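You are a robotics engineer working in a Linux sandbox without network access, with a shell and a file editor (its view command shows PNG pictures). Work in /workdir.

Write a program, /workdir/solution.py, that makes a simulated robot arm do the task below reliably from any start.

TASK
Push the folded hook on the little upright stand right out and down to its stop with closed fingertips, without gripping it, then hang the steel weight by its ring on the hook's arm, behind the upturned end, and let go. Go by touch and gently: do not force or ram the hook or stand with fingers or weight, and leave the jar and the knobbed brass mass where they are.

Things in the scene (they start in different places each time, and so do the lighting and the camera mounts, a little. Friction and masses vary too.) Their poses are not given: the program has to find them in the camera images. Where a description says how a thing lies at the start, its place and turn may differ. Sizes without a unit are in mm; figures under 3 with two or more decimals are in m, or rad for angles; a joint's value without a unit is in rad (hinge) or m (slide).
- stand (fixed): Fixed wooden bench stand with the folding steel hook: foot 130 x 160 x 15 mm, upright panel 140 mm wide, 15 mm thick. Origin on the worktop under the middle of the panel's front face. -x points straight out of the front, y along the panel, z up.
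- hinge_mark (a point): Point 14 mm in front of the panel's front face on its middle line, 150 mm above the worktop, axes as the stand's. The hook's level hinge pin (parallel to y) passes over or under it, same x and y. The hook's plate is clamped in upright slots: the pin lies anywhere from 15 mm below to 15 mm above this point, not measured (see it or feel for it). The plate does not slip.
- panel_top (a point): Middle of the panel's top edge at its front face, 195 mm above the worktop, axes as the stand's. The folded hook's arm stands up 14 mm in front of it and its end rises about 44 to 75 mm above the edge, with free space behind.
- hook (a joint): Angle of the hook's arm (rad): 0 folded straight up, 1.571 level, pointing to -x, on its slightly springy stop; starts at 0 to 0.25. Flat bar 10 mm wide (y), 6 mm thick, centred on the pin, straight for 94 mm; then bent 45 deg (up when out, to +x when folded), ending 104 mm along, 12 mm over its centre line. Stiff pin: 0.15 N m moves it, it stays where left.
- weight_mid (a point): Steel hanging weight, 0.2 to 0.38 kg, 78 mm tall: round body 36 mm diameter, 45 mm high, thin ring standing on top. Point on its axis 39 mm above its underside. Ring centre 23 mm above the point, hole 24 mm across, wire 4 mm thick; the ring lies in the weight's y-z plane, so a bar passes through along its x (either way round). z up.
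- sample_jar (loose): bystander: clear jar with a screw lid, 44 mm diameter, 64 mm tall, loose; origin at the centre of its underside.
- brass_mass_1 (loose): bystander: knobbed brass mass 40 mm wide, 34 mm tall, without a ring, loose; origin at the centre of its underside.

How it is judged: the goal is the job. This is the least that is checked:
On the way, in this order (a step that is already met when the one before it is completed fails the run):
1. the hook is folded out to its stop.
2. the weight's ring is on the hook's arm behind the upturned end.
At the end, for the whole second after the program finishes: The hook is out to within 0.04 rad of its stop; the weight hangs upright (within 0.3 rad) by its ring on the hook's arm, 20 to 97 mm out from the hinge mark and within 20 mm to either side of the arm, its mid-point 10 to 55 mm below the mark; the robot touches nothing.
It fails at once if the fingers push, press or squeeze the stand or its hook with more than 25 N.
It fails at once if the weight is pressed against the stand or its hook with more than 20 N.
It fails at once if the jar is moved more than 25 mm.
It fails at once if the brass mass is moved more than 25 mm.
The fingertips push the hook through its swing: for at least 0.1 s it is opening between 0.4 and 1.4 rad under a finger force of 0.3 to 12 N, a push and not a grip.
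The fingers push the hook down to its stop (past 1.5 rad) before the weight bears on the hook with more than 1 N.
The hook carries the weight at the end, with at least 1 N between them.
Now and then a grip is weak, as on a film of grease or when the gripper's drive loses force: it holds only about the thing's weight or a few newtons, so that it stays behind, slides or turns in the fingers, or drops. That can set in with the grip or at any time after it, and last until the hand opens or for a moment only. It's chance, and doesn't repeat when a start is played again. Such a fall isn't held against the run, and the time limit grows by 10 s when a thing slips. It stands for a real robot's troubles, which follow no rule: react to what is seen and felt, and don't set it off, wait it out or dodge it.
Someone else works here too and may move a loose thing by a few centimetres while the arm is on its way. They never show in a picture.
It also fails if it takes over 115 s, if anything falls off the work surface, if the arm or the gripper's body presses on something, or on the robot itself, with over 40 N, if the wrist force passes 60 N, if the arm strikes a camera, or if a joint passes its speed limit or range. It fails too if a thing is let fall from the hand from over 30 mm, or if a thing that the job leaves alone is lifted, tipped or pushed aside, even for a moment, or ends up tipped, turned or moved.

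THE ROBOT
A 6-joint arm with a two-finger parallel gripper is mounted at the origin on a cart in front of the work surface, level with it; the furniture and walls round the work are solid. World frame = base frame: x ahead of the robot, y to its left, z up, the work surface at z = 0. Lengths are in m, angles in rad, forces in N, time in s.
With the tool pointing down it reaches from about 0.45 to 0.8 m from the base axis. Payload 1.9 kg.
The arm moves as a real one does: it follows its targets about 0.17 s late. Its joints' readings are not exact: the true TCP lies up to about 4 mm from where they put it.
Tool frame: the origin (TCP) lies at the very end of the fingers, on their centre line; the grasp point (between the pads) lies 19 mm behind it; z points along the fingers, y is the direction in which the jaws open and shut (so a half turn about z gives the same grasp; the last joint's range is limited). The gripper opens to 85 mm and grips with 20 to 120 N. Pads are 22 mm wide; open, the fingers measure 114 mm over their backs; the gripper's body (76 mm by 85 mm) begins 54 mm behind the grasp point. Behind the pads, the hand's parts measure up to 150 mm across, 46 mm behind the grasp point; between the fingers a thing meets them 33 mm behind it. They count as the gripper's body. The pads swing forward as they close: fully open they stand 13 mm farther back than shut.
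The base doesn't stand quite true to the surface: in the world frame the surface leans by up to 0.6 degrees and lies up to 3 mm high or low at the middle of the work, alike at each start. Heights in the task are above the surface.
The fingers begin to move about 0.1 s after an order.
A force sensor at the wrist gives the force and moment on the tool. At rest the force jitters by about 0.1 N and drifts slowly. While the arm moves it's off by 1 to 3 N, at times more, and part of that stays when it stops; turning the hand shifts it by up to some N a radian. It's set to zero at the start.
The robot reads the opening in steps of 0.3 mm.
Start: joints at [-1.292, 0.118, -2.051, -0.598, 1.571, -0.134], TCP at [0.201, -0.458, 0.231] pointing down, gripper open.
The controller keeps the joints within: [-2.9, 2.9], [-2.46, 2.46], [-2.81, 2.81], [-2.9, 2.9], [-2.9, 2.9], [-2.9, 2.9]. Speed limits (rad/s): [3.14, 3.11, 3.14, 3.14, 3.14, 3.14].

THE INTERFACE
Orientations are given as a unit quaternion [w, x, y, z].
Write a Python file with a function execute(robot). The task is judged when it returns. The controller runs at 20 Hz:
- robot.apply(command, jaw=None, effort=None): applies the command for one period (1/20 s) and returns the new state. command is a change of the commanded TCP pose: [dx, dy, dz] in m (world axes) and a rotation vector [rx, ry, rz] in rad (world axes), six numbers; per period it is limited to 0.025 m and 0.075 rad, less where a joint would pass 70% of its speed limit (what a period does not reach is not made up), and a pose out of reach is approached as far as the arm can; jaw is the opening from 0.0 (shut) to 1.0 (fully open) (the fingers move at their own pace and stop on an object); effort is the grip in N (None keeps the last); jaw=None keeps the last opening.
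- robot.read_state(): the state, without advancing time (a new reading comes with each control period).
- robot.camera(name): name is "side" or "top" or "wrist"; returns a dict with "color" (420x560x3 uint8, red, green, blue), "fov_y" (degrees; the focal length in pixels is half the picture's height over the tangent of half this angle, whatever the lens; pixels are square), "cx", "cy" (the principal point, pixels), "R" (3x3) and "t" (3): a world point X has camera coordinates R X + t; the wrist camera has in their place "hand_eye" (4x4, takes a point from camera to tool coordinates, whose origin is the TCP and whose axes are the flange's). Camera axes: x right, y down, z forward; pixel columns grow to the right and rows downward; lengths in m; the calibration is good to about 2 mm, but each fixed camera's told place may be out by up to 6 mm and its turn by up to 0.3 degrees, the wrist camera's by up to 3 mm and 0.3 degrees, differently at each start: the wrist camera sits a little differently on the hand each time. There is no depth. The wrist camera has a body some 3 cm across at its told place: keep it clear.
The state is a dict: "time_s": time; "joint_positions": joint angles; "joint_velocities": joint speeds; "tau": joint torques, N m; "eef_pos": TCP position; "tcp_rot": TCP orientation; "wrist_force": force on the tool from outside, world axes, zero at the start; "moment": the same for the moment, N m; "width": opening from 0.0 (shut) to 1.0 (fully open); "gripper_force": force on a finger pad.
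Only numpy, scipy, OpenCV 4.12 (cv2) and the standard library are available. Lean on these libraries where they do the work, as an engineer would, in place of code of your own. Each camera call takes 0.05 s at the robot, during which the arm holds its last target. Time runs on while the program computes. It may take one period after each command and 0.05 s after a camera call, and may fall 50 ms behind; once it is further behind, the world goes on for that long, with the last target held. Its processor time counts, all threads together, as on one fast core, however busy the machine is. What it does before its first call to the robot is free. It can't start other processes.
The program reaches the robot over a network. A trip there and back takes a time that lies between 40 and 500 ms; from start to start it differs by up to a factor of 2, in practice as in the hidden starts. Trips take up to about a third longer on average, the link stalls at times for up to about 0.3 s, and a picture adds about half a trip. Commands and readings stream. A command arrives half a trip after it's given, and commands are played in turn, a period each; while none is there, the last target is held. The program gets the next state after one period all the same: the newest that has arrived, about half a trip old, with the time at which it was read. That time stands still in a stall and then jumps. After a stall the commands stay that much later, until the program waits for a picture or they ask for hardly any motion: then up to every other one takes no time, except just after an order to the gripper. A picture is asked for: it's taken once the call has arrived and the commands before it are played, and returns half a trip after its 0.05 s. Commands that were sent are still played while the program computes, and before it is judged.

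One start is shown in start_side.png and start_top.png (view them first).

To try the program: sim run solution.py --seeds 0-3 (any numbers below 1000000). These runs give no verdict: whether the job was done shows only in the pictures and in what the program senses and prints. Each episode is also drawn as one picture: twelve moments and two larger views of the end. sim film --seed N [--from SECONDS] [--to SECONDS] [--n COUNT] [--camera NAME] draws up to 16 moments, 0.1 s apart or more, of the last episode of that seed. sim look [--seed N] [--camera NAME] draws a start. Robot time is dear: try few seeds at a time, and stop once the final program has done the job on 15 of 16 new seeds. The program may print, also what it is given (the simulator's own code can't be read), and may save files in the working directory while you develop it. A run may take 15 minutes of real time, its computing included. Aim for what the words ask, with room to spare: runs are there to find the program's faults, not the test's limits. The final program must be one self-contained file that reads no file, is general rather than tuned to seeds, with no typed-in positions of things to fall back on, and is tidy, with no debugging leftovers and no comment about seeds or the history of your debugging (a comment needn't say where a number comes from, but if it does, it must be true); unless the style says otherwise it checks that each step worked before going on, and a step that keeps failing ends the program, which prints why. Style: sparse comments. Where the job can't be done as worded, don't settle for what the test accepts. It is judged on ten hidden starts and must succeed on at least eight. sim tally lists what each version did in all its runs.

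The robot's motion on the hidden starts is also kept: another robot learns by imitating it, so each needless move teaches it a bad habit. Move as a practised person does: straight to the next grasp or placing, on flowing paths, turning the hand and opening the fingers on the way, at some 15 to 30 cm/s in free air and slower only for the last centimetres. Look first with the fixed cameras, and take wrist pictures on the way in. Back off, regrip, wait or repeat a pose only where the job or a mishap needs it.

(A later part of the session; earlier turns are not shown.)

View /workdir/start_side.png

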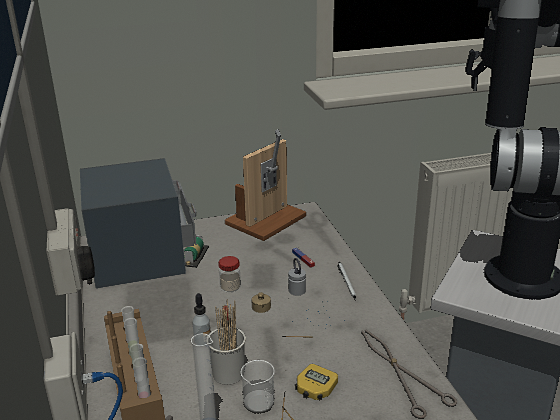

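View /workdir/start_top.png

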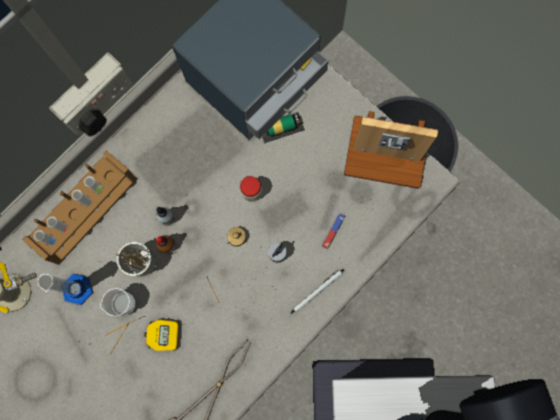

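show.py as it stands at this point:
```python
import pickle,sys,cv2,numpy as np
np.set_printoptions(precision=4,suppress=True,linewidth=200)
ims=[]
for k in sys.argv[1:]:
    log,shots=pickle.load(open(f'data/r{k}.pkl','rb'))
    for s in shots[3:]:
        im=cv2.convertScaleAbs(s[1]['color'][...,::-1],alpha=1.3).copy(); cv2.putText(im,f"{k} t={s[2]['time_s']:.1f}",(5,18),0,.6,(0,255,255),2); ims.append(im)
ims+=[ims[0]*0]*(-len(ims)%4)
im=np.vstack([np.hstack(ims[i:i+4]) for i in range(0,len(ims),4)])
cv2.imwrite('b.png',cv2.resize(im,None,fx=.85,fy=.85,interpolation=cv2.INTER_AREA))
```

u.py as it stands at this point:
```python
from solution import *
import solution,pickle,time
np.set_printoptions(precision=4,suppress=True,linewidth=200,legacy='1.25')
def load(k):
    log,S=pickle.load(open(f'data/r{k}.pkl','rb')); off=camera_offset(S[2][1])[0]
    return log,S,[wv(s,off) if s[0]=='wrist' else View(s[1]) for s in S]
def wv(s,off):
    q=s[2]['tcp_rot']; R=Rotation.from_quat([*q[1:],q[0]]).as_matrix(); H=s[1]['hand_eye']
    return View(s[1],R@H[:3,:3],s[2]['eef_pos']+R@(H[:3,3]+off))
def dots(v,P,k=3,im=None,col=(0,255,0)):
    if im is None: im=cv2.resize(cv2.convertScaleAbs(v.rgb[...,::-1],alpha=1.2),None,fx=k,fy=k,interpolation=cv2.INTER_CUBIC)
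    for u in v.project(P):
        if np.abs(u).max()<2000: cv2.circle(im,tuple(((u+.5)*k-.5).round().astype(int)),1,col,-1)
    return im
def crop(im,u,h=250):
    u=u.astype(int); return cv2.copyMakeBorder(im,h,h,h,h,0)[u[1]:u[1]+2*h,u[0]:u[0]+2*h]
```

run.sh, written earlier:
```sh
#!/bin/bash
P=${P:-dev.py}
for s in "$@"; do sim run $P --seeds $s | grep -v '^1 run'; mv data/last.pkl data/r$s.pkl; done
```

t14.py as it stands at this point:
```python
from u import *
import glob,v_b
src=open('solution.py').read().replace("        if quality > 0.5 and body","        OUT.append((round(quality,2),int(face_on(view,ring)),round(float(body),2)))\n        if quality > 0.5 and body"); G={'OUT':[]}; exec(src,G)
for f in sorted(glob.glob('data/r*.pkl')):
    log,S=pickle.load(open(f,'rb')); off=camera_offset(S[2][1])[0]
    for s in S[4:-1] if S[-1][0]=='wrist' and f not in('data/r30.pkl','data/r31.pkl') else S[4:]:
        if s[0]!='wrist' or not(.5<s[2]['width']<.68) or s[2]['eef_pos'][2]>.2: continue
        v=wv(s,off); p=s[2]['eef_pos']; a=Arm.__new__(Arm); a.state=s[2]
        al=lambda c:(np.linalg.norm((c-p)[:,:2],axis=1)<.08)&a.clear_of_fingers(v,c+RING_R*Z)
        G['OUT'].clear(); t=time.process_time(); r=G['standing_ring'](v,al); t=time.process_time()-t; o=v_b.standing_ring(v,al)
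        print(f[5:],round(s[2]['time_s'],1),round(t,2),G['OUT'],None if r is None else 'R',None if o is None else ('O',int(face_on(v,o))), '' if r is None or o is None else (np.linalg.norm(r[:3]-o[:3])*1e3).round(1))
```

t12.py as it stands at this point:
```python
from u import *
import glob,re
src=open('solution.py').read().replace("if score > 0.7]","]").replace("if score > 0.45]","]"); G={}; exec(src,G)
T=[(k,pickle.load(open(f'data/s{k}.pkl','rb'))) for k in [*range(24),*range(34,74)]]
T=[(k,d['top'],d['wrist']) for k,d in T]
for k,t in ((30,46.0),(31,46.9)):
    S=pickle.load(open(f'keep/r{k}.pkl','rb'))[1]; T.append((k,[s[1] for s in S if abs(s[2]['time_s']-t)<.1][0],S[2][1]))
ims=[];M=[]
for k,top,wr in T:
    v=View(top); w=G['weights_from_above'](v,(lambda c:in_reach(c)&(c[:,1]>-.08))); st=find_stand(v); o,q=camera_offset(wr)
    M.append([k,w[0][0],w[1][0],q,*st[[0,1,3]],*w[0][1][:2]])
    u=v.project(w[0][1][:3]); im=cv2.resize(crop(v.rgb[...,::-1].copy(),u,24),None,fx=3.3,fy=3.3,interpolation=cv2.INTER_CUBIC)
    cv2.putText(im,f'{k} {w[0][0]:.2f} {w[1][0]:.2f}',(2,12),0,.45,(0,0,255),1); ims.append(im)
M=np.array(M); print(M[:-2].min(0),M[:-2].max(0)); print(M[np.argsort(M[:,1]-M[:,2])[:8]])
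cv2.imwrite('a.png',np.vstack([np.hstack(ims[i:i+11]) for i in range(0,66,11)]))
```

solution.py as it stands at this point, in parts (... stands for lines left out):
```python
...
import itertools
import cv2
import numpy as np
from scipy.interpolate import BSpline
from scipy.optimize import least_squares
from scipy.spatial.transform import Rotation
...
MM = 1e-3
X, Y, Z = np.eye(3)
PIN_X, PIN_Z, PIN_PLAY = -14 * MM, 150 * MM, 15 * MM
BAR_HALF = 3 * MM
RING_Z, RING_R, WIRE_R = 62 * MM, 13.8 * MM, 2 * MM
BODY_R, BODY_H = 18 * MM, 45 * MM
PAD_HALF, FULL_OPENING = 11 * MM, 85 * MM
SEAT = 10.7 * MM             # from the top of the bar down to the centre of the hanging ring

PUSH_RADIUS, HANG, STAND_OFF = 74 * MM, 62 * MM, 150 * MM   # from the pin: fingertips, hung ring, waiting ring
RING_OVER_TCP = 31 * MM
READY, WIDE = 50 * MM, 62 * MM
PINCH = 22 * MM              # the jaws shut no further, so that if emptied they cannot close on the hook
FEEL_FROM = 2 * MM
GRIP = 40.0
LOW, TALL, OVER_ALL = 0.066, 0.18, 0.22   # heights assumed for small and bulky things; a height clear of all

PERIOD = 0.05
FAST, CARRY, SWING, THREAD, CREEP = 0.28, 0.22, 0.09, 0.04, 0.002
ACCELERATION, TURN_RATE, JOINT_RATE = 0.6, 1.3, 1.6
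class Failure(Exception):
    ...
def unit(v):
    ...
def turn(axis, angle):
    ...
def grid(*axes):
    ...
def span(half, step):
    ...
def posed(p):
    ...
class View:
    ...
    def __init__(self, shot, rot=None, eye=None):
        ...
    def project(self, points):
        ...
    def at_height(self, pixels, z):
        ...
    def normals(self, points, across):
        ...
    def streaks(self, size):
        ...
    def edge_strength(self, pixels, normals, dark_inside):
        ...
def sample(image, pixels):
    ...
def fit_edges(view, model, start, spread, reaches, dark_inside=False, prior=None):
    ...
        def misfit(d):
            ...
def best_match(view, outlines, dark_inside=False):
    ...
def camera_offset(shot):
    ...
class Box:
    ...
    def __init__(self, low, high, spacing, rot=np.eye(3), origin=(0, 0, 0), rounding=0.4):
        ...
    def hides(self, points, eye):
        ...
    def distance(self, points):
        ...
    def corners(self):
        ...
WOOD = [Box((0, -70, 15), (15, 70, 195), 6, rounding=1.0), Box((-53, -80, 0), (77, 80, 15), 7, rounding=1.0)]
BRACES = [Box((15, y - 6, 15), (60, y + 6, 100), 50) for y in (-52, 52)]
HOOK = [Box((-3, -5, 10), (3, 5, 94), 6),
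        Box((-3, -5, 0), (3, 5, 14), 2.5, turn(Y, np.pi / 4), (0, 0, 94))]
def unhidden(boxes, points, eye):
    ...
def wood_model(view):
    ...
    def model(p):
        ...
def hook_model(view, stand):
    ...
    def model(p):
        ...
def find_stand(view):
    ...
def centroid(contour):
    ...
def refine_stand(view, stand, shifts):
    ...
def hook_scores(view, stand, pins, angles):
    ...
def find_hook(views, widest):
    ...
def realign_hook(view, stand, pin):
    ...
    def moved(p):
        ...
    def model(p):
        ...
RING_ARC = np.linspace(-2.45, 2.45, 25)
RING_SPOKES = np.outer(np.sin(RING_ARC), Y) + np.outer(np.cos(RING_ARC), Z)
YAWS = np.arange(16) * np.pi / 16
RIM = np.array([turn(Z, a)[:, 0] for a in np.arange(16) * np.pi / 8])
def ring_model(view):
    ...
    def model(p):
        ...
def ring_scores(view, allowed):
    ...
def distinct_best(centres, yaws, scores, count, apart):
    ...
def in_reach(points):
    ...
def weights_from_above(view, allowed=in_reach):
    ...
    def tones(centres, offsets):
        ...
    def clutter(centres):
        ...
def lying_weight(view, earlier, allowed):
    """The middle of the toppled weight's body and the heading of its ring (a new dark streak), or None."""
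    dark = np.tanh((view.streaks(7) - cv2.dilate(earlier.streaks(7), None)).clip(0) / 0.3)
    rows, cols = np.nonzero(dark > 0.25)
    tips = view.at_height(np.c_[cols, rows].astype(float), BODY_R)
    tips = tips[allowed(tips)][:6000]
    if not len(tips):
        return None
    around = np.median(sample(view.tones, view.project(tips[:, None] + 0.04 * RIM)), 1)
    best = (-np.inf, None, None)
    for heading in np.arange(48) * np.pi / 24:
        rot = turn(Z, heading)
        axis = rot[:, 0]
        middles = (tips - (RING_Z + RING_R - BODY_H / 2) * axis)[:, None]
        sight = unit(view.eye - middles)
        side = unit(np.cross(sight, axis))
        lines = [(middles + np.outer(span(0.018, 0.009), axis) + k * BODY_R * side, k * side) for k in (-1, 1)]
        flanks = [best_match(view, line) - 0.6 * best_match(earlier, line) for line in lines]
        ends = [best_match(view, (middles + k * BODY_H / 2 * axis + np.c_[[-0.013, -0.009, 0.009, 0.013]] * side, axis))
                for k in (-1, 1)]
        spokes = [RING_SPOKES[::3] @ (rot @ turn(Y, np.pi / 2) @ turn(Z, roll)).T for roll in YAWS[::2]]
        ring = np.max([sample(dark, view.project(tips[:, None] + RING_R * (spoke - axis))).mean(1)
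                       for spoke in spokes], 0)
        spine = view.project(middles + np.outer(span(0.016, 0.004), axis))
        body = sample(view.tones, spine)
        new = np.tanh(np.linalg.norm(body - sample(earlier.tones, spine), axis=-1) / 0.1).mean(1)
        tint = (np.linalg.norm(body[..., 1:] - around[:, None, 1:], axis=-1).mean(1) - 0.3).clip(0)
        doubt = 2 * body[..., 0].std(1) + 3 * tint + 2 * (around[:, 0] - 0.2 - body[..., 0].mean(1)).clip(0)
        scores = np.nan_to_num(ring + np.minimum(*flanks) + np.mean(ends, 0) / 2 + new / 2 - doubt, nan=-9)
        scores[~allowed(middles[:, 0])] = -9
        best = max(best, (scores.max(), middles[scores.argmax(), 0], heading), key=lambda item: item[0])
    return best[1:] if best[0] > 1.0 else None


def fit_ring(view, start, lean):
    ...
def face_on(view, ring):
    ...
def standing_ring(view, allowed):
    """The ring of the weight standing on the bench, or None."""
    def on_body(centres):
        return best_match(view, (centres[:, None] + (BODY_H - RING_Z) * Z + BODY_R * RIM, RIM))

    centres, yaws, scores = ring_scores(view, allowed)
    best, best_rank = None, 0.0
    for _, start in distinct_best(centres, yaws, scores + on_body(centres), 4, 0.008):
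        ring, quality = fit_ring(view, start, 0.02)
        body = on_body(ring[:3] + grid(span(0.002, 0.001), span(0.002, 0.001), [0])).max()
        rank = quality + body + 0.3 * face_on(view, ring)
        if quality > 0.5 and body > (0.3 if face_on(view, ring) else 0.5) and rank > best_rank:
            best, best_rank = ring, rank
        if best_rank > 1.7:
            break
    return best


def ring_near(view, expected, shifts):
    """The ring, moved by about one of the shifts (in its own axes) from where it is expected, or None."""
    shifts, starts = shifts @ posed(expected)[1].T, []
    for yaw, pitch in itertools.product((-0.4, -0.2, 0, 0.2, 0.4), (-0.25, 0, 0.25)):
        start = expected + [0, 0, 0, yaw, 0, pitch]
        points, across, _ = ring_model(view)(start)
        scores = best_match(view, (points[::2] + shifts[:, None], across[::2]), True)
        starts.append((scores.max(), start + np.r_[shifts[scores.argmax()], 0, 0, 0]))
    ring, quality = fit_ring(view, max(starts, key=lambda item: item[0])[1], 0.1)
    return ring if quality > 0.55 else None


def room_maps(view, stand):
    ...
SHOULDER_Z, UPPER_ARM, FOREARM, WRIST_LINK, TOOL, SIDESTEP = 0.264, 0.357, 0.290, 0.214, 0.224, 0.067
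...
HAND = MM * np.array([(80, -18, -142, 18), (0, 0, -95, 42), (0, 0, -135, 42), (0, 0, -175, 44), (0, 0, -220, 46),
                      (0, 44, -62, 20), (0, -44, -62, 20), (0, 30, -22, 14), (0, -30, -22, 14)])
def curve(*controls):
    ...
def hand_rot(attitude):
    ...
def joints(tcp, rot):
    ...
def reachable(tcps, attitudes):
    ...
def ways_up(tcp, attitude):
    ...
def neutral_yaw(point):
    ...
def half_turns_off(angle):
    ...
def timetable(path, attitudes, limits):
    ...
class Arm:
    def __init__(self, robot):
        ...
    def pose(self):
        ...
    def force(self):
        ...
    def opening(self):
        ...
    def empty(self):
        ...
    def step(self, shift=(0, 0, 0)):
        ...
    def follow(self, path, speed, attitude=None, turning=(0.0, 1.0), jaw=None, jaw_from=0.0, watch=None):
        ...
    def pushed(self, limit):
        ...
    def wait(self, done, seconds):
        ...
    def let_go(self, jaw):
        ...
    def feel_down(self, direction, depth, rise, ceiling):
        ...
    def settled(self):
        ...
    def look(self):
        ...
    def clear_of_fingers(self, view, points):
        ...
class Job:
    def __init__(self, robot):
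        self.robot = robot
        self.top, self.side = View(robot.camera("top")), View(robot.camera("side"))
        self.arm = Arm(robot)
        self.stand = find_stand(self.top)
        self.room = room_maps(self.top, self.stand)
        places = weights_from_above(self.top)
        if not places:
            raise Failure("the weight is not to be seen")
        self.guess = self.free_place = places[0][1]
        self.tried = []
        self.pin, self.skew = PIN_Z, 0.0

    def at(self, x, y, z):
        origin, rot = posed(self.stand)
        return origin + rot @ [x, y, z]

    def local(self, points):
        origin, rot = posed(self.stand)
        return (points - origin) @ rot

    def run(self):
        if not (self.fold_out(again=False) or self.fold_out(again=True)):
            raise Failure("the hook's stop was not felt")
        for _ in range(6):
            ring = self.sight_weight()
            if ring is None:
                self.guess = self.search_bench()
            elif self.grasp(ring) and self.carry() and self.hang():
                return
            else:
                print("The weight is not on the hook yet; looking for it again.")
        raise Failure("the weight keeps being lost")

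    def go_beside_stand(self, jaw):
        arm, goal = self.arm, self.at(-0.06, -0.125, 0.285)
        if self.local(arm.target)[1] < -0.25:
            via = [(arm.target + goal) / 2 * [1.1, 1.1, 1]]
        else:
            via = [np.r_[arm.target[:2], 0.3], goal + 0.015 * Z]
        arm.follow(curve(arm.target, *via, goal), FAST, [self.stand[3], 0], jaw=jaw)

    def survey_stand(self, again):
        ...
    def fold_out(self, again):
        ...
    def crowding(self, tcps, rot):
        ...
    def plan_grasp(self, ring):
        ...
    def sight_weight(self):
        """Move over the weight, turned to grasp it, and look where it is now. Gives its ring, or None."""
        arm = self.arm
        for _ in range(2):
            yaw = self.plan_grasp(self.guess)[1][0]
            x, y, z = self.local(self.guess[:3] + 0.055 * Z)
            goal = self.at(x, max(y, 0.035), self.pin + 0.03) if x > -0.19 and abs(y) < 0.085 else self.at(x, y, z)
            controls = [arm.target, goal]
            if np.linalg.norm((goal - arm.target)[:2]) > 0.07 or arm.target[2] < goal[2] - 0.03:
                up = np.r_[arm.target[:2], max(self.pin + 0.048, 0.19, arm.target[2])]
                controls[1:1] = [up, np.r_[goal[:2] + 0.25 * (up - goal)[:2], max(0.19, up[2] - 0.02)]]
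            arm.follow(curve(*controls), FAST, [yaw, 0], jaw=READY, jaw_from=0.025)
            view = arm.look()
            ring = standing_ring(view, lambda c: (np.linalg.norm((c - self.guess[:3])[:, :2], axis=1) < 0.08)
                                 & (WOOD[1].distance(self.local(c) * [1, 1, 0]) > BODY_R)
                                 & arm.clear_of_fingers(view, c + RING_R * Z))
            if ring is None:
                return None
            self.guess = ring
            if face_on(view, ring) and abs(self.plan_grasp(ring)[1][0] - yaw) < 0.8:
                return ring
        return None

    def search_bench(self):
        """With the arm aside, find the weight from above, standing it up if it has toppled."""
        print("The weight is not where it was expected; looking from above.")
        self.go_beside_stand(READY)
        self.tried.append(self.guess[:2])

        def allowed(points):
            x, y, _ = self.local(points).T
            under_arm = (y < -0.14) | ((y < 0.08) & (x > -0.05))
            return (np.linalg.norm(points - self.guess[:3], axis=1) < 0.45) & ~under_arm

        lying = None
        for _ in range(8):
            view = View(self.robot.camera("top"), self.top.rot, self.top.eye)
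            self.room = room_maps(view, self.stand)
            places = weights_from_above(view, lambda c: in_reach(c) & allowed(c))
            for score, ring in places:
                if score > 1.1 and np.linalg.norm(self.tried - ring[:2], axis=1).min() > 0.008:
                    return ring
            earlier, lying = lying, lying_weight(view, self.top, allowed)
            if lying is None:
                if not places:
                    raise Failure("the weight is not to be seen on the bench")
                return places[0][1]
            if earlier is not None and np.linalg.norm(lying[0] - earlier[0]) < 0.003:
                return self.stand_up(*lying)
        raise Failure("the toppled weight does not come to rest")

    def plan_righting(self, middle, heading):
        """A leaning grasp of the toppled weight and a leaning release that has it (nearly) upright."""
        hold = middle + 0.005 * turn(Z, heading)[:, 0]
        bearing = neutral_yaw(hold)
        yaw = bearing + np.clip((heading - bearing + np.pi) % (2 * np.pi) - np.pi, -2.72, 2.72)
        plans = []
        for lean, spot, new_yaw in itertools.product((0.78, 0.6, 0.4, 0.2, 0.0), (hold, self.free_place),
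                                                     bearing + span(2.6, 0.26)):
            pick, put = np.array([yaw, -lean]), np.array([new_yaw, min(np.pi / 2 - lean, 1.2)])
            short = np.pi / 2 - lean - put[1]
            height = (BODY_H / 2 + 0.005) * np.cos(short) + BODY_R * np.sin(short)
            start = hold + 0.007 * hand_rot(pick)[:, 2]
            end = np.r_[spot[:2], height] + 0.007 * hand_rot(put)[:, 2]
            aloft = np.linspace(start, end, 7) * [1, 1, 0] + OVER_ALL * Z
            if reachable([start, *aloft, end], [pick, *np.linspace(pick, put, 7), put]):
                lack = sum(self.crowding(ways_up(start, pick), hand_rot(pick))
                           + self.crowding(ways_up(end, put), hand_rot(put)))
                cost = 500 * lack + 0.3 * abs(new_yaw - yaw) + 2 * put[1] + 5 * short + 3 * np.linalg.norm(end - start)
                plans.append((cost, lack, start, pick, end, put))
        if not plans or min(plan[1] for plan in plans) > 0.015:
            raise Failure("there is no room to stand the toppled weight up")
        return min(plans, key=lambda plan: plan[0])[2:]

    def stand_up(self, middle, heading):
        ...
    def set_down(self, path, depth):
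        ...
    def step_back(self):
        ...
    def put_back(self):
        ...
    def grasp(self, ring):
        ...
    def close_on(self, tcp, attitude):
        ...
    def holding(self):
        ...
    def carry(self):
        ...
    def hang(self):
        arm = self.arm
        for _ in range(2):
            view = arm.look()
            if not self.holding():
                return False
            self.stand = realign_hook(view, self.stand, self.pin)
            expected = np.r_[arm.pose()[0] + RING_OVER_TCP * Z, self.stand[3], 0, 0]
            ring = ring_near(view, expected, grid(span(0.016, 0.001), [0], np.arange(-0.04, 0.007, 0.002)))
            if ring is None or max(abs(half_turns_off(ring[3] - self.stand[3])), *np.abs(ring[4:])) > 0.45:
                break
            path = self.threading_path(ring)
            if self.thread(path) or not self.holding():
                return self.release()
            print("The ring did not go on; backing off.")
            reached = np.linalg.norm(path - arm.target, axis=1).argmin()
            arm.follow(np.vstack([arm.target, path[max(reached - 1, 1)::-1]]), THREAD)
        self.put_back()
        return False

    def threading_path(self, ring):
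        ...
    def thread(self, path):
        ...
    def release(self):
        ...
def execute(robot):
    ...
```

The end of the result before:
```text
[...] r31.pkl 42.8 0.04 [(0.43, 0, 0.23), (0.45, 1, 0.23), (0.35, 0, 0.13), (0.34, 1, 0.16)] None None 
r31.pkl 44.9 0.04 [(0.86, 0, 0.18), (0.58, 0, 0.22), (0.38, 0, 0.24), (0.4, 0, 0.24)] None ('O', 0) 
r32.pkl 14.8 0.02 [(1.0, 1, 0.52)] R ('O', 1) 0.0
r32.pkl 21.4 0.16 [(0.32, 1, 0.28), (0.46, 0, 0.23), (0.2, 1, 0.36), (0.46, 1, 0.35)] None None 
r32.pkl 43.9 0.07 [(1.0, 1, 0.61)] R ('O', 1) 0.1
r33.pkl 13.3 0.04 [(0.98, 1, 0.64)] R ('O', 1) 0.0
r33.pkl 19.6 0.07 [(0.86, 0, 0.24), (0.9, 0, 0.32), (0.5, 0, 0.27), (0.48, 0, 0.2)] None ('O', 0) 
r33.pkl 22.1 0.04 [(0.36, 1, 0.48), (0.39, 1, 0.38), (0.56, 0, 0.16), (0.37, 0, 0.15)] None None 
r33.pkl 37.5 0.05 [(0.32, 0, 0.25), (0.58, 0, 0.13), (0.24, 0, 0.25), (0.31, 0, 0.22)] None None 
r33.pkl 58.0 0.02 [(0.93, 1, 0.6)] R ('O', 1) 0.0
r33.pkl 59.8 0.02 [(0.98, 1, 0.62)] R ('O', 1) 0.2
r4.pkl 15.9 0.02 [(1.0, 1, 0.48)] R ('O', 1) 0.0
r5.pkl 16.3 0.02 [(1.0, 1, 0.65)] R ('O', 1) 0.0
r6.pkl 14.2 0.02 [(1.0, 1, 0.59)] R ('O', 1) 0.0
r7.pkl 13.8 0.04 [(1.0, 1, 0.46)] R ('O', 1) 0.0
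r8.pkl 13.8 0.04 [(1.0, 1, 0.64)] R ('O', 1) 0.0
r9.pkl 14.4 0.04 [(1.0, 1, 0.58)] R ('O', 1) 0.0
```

```bash
cd /workdir && python3 - <<'E'
s=open('solution.py').read()
def rep(a,b):
    global s
    assert s.count(a)==1,a
    s=s.replace(a,b)
rep("""    best, best_rank = None, 0.0
    for _, start""","""    best, best_rank = None, 1.0
    for _, start""")
rep("""        rank = quality + body + 0.3 * face_on(view, ring)
        if quality > 0.5 and body > (0.3 if face_on(view, ring) else 0.5) and rank > best_rank:
            best, best_rank = ring, rank
        if best_rank > 1.7:
""","""        rank = quality * (1.0 if face_on(view, ring) else 0.7) + body
        if rank > best_rank:
            best, best_rank = ring, rank
        if best_rank > 1.4:
""")
rep("""        for _ in range(2):
            yaw = self.plan_grasp(self.guess)[1][0]
            x, y, z = self.local(self.guess[:3] + 0.055 * Z)
            goal = self.at(x, max(y, 0.035), self.pin + 0.03) if x > -0.19 and abs(y) < 0.085 else self.at(x, y, z)
""","""        for _ in range(2):
            yaw = self.plan_grasp(self.guess)[1][0]
            x, y, z = self.local(self.guess[:3] + 0.055 * Z)
            near_hook = x > -0.19 and abs(y) < 0.085
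            goal = self.at(x, np.copysign(max(abs(y), 0.035), y), self.pin + 0.03) if near_hook else self.at(x, y, z)
""")
rep("""< 0.8:
                return ring
        return None
""","""< 0.8:
                break
        return ring
""")
a=s.index("    def search_bench"); b=s.index("    def plan_righting")
s=s[:a]+'''    def search_bench(self):
        """Find the weight from above, standing it up if it has toppled. Gives its likely ring."""
        print("The weight is not where it was expected; looking from above.")
        arm = self.arm
        self.tried.append(self.guess[:2])
        # Only from its starting pose does the arm cast the shadows that it did in the first picture.
        beside = self.at(*BESIDE)
        arm.follow(curve(arm.target, np.r_[arm.target[:2], 0.3], beside, (beside + self.home) / 2 * [1.1, 1.1, 1],
                         self.home), FAST, self.home_attitude, jaw=FULL_OPENING, jaw_from=0.1)
        arm.wait(arm.settled, 1.5)
        ring, lying = self.weight_from_above()
        self.go_beside_stand(READY)
        return self.stand_up(*lying) if ring is None else ring

    def weight_from_above(self):
        """Either the standing weight's ring, or the place and heading of the toppled one."""
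        def allowed(points):
            return (np.linalg.norm(points - self.guess[:3], axis=1) < 0.45) & self.off_the_foot(points)

        lying = None
        for _ in range(8):
            view = View(self.robot.camera("top"), self.top.rot, self.top.eye)
            self.room = room_maps(view, self.stand)
            places = weights_from_above(view, lambda c: in_reach(c) & allowed(c))
            untried = [place for place in places if np.linalg.norm(self.tried - place[1][:2], axis=1).min() > 0.008]
            if untried and untried[0][0] > 1.1:
                return untried[0][1], None
            earlier, lying = lying, lying_weight(view, self.top, allowed)
            if lying is None:
                if not places:
                    raise Failure("the weight is not to be seen on the bench")
                return (places if places[0][0] > 1.1 else untried or places)[0][1], None
            if earlier is not None and np.linalg.norm(lying[0] - earlier[0]) < 0.003:
                return None, lying
        raise Failure("the toppled weight does not come to rest")

'''+s[b:]
rep("""                                 & (WOOD[1].distance(self.local(c) * [1, 1, 0]) > BODY_R)
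                                 & arm.clear_of_fingers(view, c + RING_R * Z))""","""                                 & self.off_the_foot(c) & arm.clear_of_fingers(view, c + RING_R * Z))""")
rep("""    def run(self):
""","""    def off_the_foot(self, points):
        return WOOD[1].distance(self.local(points) * [1, 1, 0]) > BODY_R / 2

    def run(self):
""")
rep("self.at(-0.06, -0.125, 0.285)","self.at(*BESIDE)")
rep("RING_OVER_TCP = 31 * MM\n","BESIDE = (-0.06, -0.125, 0.285)   # the TCP's place, in the stand's axes, for a close look at the stand\nRING_OVER_TCP = 31 * MM\n")
rep("        self.stand = find_stand(self.top)\n","        self.home, self.home_attitude = self.arm.target, self.arm.attitude\n        self.stand = find_stand(self.top)\n")
rep("+ 5 * short + 3 * np.linalg.norm(end - start)","+ 5 * short + 1.5 * (spot is hold)")
rep("best[0] > 1.0 else","best[0] > 1.4 else")
open('solution.py','w').write(s)
E
grep -n "self.target\b.*+=\|self.attitude.*+=" solution.py; ./run.sh 50; echo 1.6 > delay; P=drop.py ./run.sh 30 31
```

```text
seed 50: ran (27.82 s, 0.28 s of it while the program computed)
  peaks (forces smoothed over 0.04 s; joint_speed as a share of its limit): {'wrist_N': 10.24, 'joint_speed': 0.21}
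  printed:
    5.5 find_hook 0.1394661725358708
    12.9 feel_down 0.1429364854428101
    15.6 standing_ring [ 0.4229  0.3841  0.0624  0.8335 -0.0004 -0.0012]
    20.5 ring_near [ 0.3953  0.1818  0.1492  0.2709 -0.0319 -0.0016]
    23.8 feel_down 0.10315364513995143
    26.4 ring_near [ 0.4872  0.1792  0.1315  0.2725 -0.0096 -0.0063]
    The weight hangs on the hook.
seed 50 drawn, picture: /workdir/pics/film_111_50.png
seed 30: ran (65.57 s, 1.57 s of it while the program computed)
  peaks (forces smoothed over 0.04 s; joint_speed as a share of its limit): {'wrist_N': 14.1, 'joint_speed': 0.44}
  printed:
    4.6 find_hook 0.15568871672574072
    11.6 feel_down 0.15854393319340526
    14.0 standing_ring [ 0.4966  0.2286  0.0591  0.8996 -0.0001 -0.0067]
    The weight is not on the hook yet; looking for it again.
    20.1 standing_ring None
    The weight is not where it was expected; looking from above.
    25.0 lying_weight (array([0.4236, 0.0228, 0.018 ]), 4.843288674284264)
    25.8 lying_weight (array([0.4236, 0.0228, 0.018 ]), 4.843288674284264)
    The weight has toppled; standing it up.
    28.2 plan_righting (array([0.4236, 0.0227, 0.013 ]), array([-1.4399, -0.78  ]), array([0.4973, 0.2237, 0.0226]), array([-1.4164,  0.7908]))
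    39.2 feel_down 0.02348345199971434
    43.3 standing_ring None
    The weight is not where it was expected; looking from above.
    48.3 lying_weight None
    53.5 standing_ring [ 0.4975  0.2274  0.0591 -0.0858 -0.0001  0.0005]
    58.0 ring_near [0.4099 0.0879 0.1672 0.0762 0.0193 0.0003]
    62.0 feel_down 0.1159850576078338
    64.1 ring_near [ 0.4981  0.0662  0.147   0.0778 -0.0004 -0.0067]
    The weight hangs on the hook.
seed 30 drawn, picture: /workdir/pics/film_112_30.png
seed 31: ran (56.74 s, 1.27 s of it while the program computed)
  peaks (forces smoothed over 0.04 s; joint_speed as a share of its limit): {'wrist_N': 11.28, 'joint_speed': 0.51}; upsets: ['weight was moved 18 mm at 11.5 s']
  printed:
    4.4 find_hook 0.15117624155797763
    10.2 feel_down 0.15508300420533352
    12.8 standing_ring [ 0.5288  0.33    0.0593  0.9315  0.     -0.0138]
    The weight is not on the hook yet; looking for it again.
    19.5 standing_ring None
    The weight is not where it was expected; looking from above.
    24.2 lying_weight (array([0.4088, 0.0228, 0.018 ]), 4.4505895925855405)
    24.9 lying_weight (array([0.4088, 0.0228, 0.018 ]), 4.4505895925855405)
    The weight has toppled; standing it up.
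    27.3 plan_righting (array([0.4088, 0.0228, 0.013 ]), array([-1.8326, -0.78  ]), array([0.5283, 0.325 , 0.0226]), array([-1.6808,  0.7908]))
    38.6 feel_down 0.024286176274555333
    42.5 standing_ring [ 0.5305  0.3273  0.0622  0.0923 -0.0001  0.0081]
    45.0 standing_ring [ 0.5303  0.3281  0.0601  0.0837  0.     -0.0059]
    49.7 ring_near [ 0.4373  0.0623  0.1629  0.0106 -0.004   0.0037]
    53.1 feel_down 0.11369249225428382
    55.3 ring_near [ 0.5254  0.0347  0.144   0.015   0.0102 -0.0004]
    The weight hangs on the hook.
seed 31 drawn, picture: /workdir/pics/film_113_31.png
```

```bash
cd /workdir && python3 show.py 30 31
```

View /workdir/b.png

View /workdir/pics/film_111_50.png

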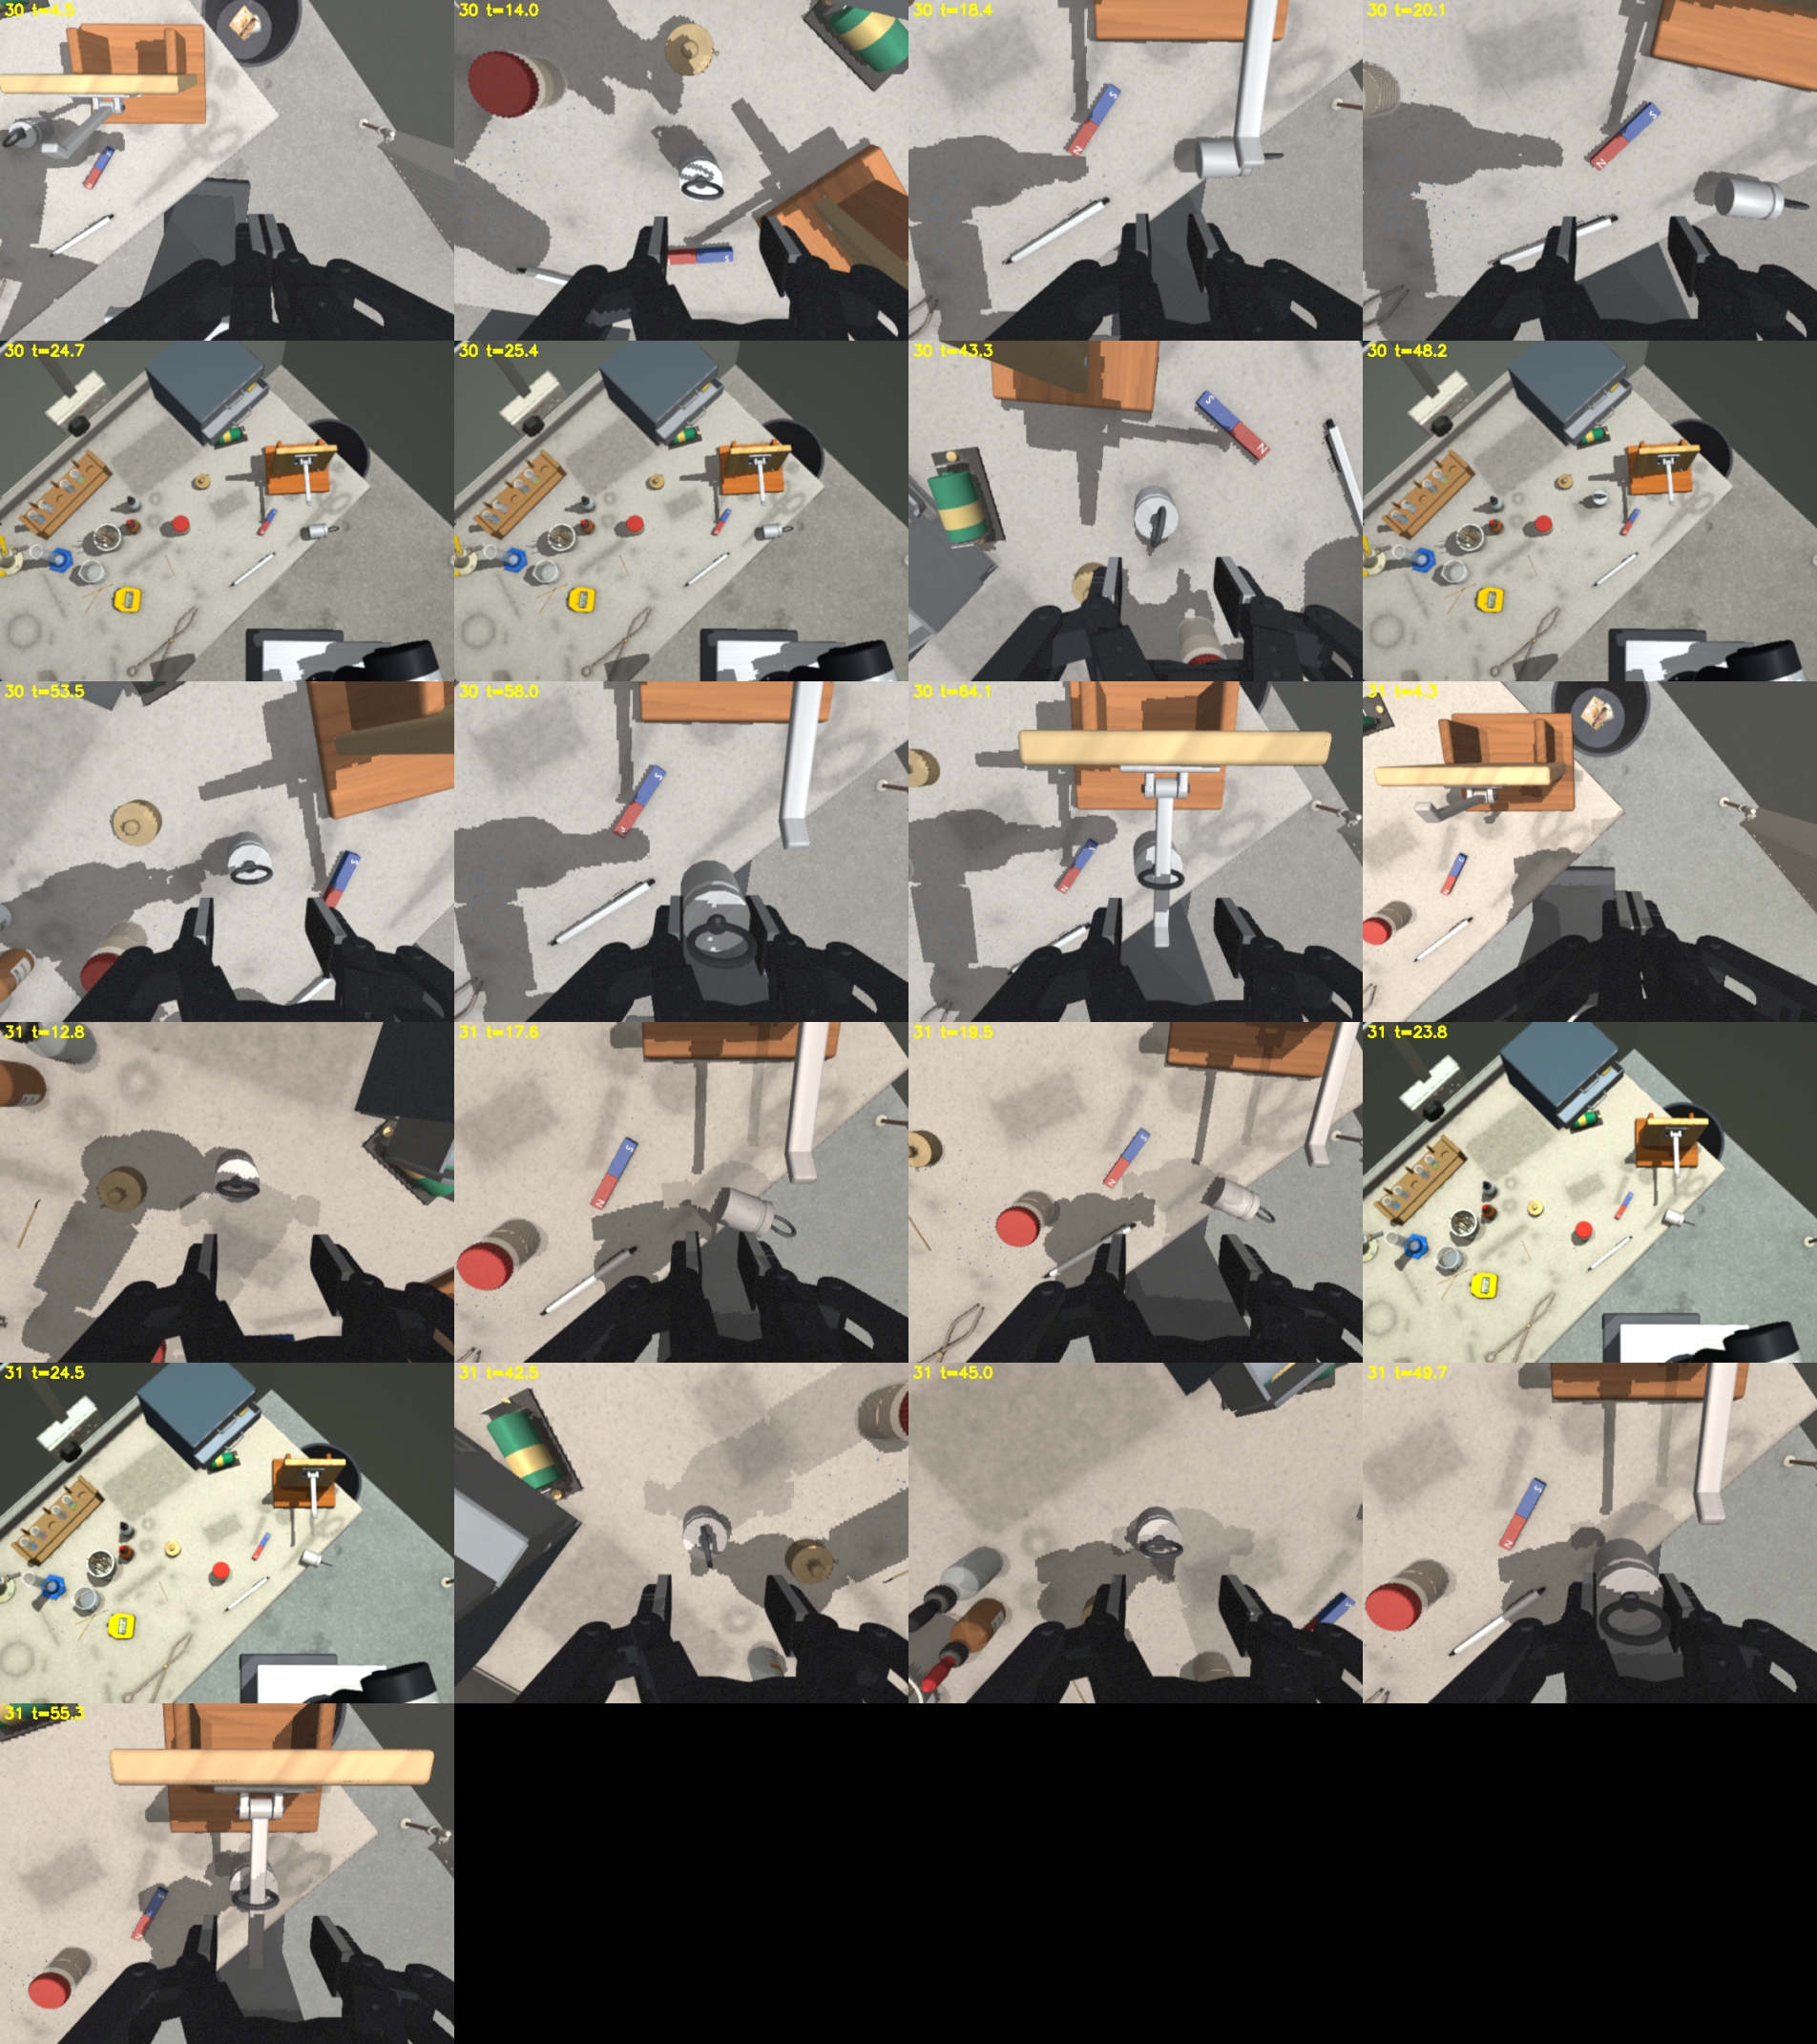

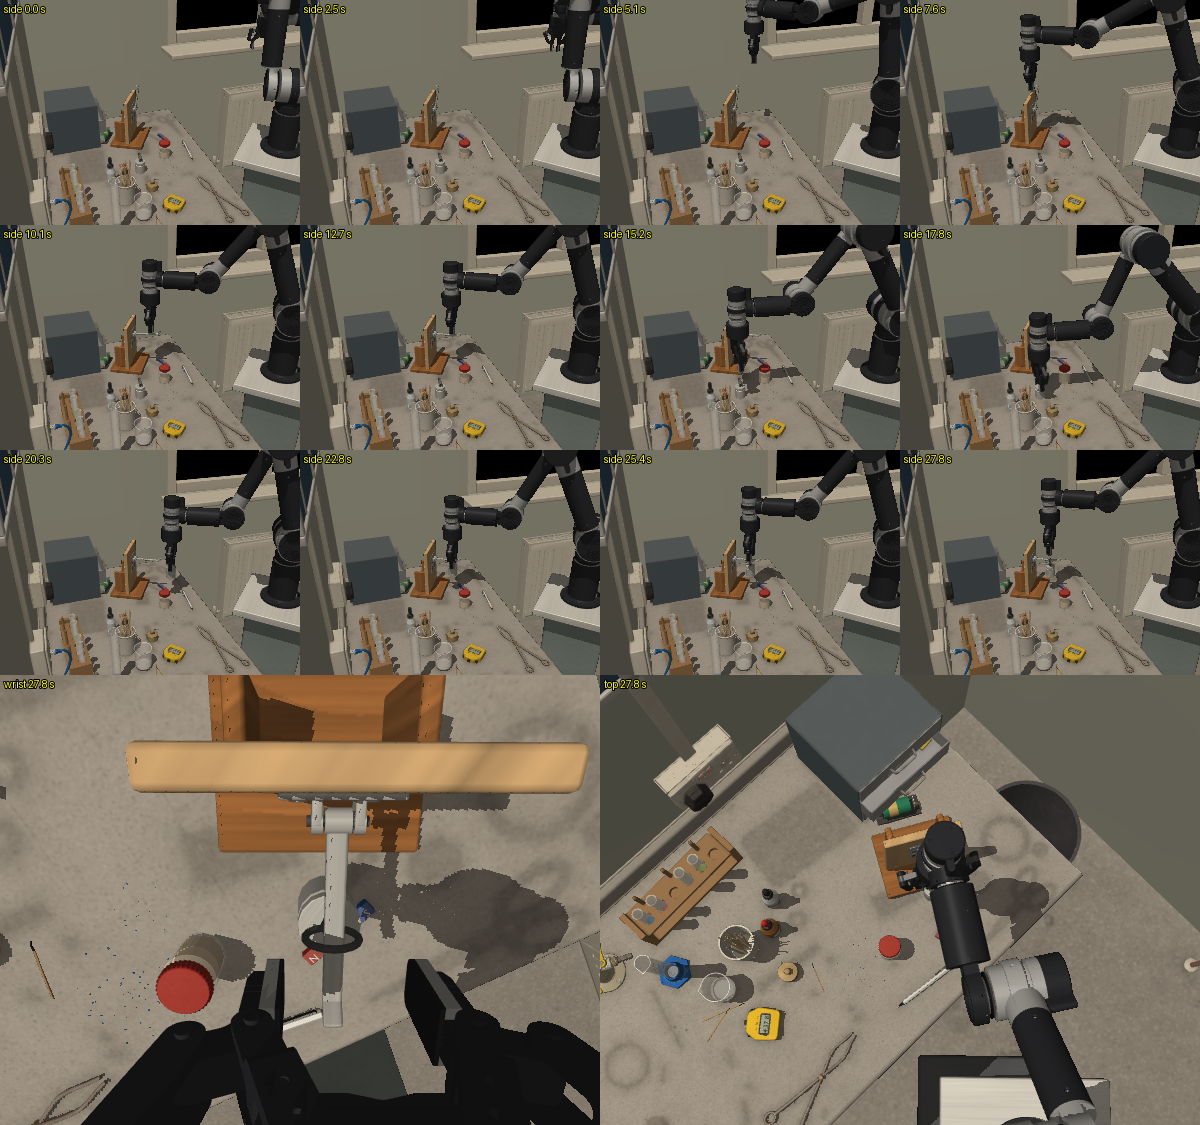

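```bash
cd /workdir && sed -i 's/"        if quality > 0.5 and body"/"        if rank > best_rank"/; s/\\n        if quality > 0.5 and body"/\\n        if rank > best_rank"/' t14.py && python3 t14.py | grep -v ' R (.O., 1) 0.[0-5]$'
```

```text
r25.pkl 20.7 0.1 [(0.45, 0, 0.32), (0.59, 0, 0.21), (0.25, 0, 0.29), (0.44, 0, 0.19)] None None 
r26.pkl 21.4 0.05 [(0.63, 0, 0.63), (0.3, 1, 0.44), (0.47, 0, 0.32), (0.44, 1, 0.33)] R ('O', 0) 0.0
r30.pkl 20.1 0.1 [(0.34, 1, 0.31), (0.23, 0, 0.34), (0.28, 0, 0.28), (0.32, 0, 0.32)] None None 
r30.pkl 43.3 0.11 [(0.56, 0, 0.57), (0.46, 0, 0.25), (0.37, 0, 0.29), (0.15, 0, 0.29)] None None 
r30.pkl 64.1 0.15 [(0.45, 1, 0.51), (0.59, 0, 0.2), (0.49, 0, 0.38), (0.41, 1, 0.49)] None None 
r31.pkl 19.5 0.05 [(0.38, 1, 0.33), (0.5, 0, 0.3), (0.5, 0, 0.25), (0.42, 1, 0.16)] None None 
r31.pkl 42.5 0.04 [(0.9, 0, 0.57), (0.34, 1, 0.41), (0.26, 0, 0.37), (0.27, 0, 0.33)] R ('O', 0) 2.2
r31.pkl 55.3 0.08 [(1.0, 0, 0.29), (0.92, 0, 0.27), (0.82, 0, 0.25), (0.64, 0, 0.23)] None ('O', 0) 
r32.pkl 21.4 0.19 [(0.32, 1, 0.28), (0.46, 0, 0.23), (0.2, 1, 0.36), (0.46, 1, 0.35)] None None 
r33.pkl 19.6 0.06 [(0.86, 0, 0.24), (0.9, 0, 0.32), (0.5, 0, 0.27), (0.48, 0, 0.2)] None ('O', 0) 
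r33.pkl 22.1 0.05 [(0.36, 1, 0.48), (0.39, 1, 0.38), (0.56, 0, 0.16), (0.37, 0, 0.15)] None None 
r33.pkl 37.5 0.05 [(0.32, 0, 0.25), (0.58, 0, 0.13), (0.24, 0, 0.25), (0.31, 0, 0.22)] None None
```

```bash
cd /workdir && sed -i 's/        rank = quality \* (1.0 if face_on(view, ring) else 0.7) + body/        rank = quality + body if face_on(view, ring) else 0.4 * quality + 1.5 * body/' solution.py && python3 t14.py | grep -v ' R (.O., 1) 0.[0-5]$' | cut -c1-130; python3 - <<'E'
from u import *
import v_b
bad=0;m=[]
for k in [*range(24),*range(34,74)]:
    v=View(pickle.load(open(f'data/s{k}.pkl','rb'))['top']); a=weights_from_above(v); b=v_b.weights_from_above(v)
    d=np.linalg.norm(a[0][1][:2]-b[0][1][:2]); m.append((a[0][0],d))
m=np.array(m); print(m[:,0].min(),m[:,1].max())
E
awk 'length>120' solution.py; python3 -m pyflakes solution.py 2>&1 | head; sim run solution.py --seeds 100-103
```

```text
r25.pkl 20.7 0.1 [(0.45, 0, 0.32), (0.59, 0, 0.21), (0.25, 0, 0.29), (0.44, 0, 0.19)] None None 
r26.pkl 21.4 0.05 [(0.63, 0, 0.63), (0.3, 1, 0.44), (0.47, 0, 0.32), (0.44, 1, 0.33)] R ('O', 0) 0.0
r30.pkl 20.1 0.1 [(0.34, 1, 0.31), (0.23, 0, 0.34), (0.28, 0, 0.28), (0.32, 0, 0.32)] None None 
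r30.pkl 43.3 0.11 [(0.56, 0, 0.57), (0.46, 0, 0.25), (0.37, 0, 0.29), (0.15, 0, 0.29)] R None 
r30.pkl 64.1 0.13 [(0.45, 1, 0.51), (0.59, 0, 0.2), (0.49, 0, 0.38), (0.41, 1, 0.49)] None None 
r31.pkl 19.5 0.05 [(0.38, 1, 0.33), (0.5, 0, 0.3), (0.5, 0, 0.25), (0.42, 1, 0.16)] None None 
r31.pkl 42.5 0.05 [(0.9, 0, 0.57), (0.34, 1, 0.41), (0.26, 0, 0.37), (0.27, 0, 0.33)] R ('O', 0) 2.2
r31.pkl 55.3 0.09 [(1.0, 0, 0.29), (0.92, 0, 0.27), (0.82, 0, 0.25), (0.64, 0, 0.23)] None ('O', 0) 
r32.pkl 21.4 0.19 [(0.32, 1, 0.28), (0.46, 0, 0.23), (0.2, 1, 0.36), (0.46, 1, 0.35)] None None 
r33.pkl 19.6 0.07 [(0.86, 0, 0.24), (0.9, 0, 0.32), (0.5, 0, 0.27), (0.48, 0, 0.2)] None ('O', 0) 
r33.pkl 22.1 0.05 [(0.36, 1, 0.48), (0.39, 1, 0.38), (0.56, 0, 0.16), (0.37, 0, 0.15)] None None 
r33.pkl 37.5 0.05 [(0.32, 0, 0.25), (0.58, 0, 0.13), (0.24, 0, 0.25), (0.31, 0, 0.22)] None None 
1.0689603090286255 0.002822617742238235
seed 100: ran (27.75 s, 0.3 s of it while the program computed)
  peaks (forces smoothed over 0.04 s; joint_speed as a share of its limit): {'wrist_N': 11.44, 'joint_speed': 0.3}
  printed:
    The weight hangs on the hook.
seed 101: ran (26.89 s, 0.23 s of it while the program computed)
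  peaks (forces smoothed over 0.04 s; joint_speed as a share of its limit): {'wrist_N': 10.28, 'joint_speed': 0.33}
  printed:
    The weight hangs on the hook.
seed 102: ran (24.55 s, 0.27 s of it while the program computed)
  peaks (forces smoothed over 0.04 s; joint_speed as a share of its limit): {'wrist_N': 9.98, 'joint_speed': 0.51}; upsets: ['weight was moved 26 mm at 7.6 s']
  printed:
    The weight hangs on the hook.
seed 103: ran (24.77 s, 0.22 s of it while the program computed)
  peaks (forces smoothed over 0.04 s; joint_speed as a share of its limit): {'wrist_N': 9.97, 'joint_speed': 0.2}; upsets: ['weight was moved 18 mm at 10.7 s']
  printed:
    The weight hangs on the hook.
seed 100 drawn, picture: /workdir/pics/film_117_100.png
seed 101 drawn, picture: /workdir/pics/film_117_101.png
seed 102 drawn, picture: /workdir/pics/film_117_102.png
seed 103 drawn, picture: /workdir/pics/film_117_103.png
4 run
```

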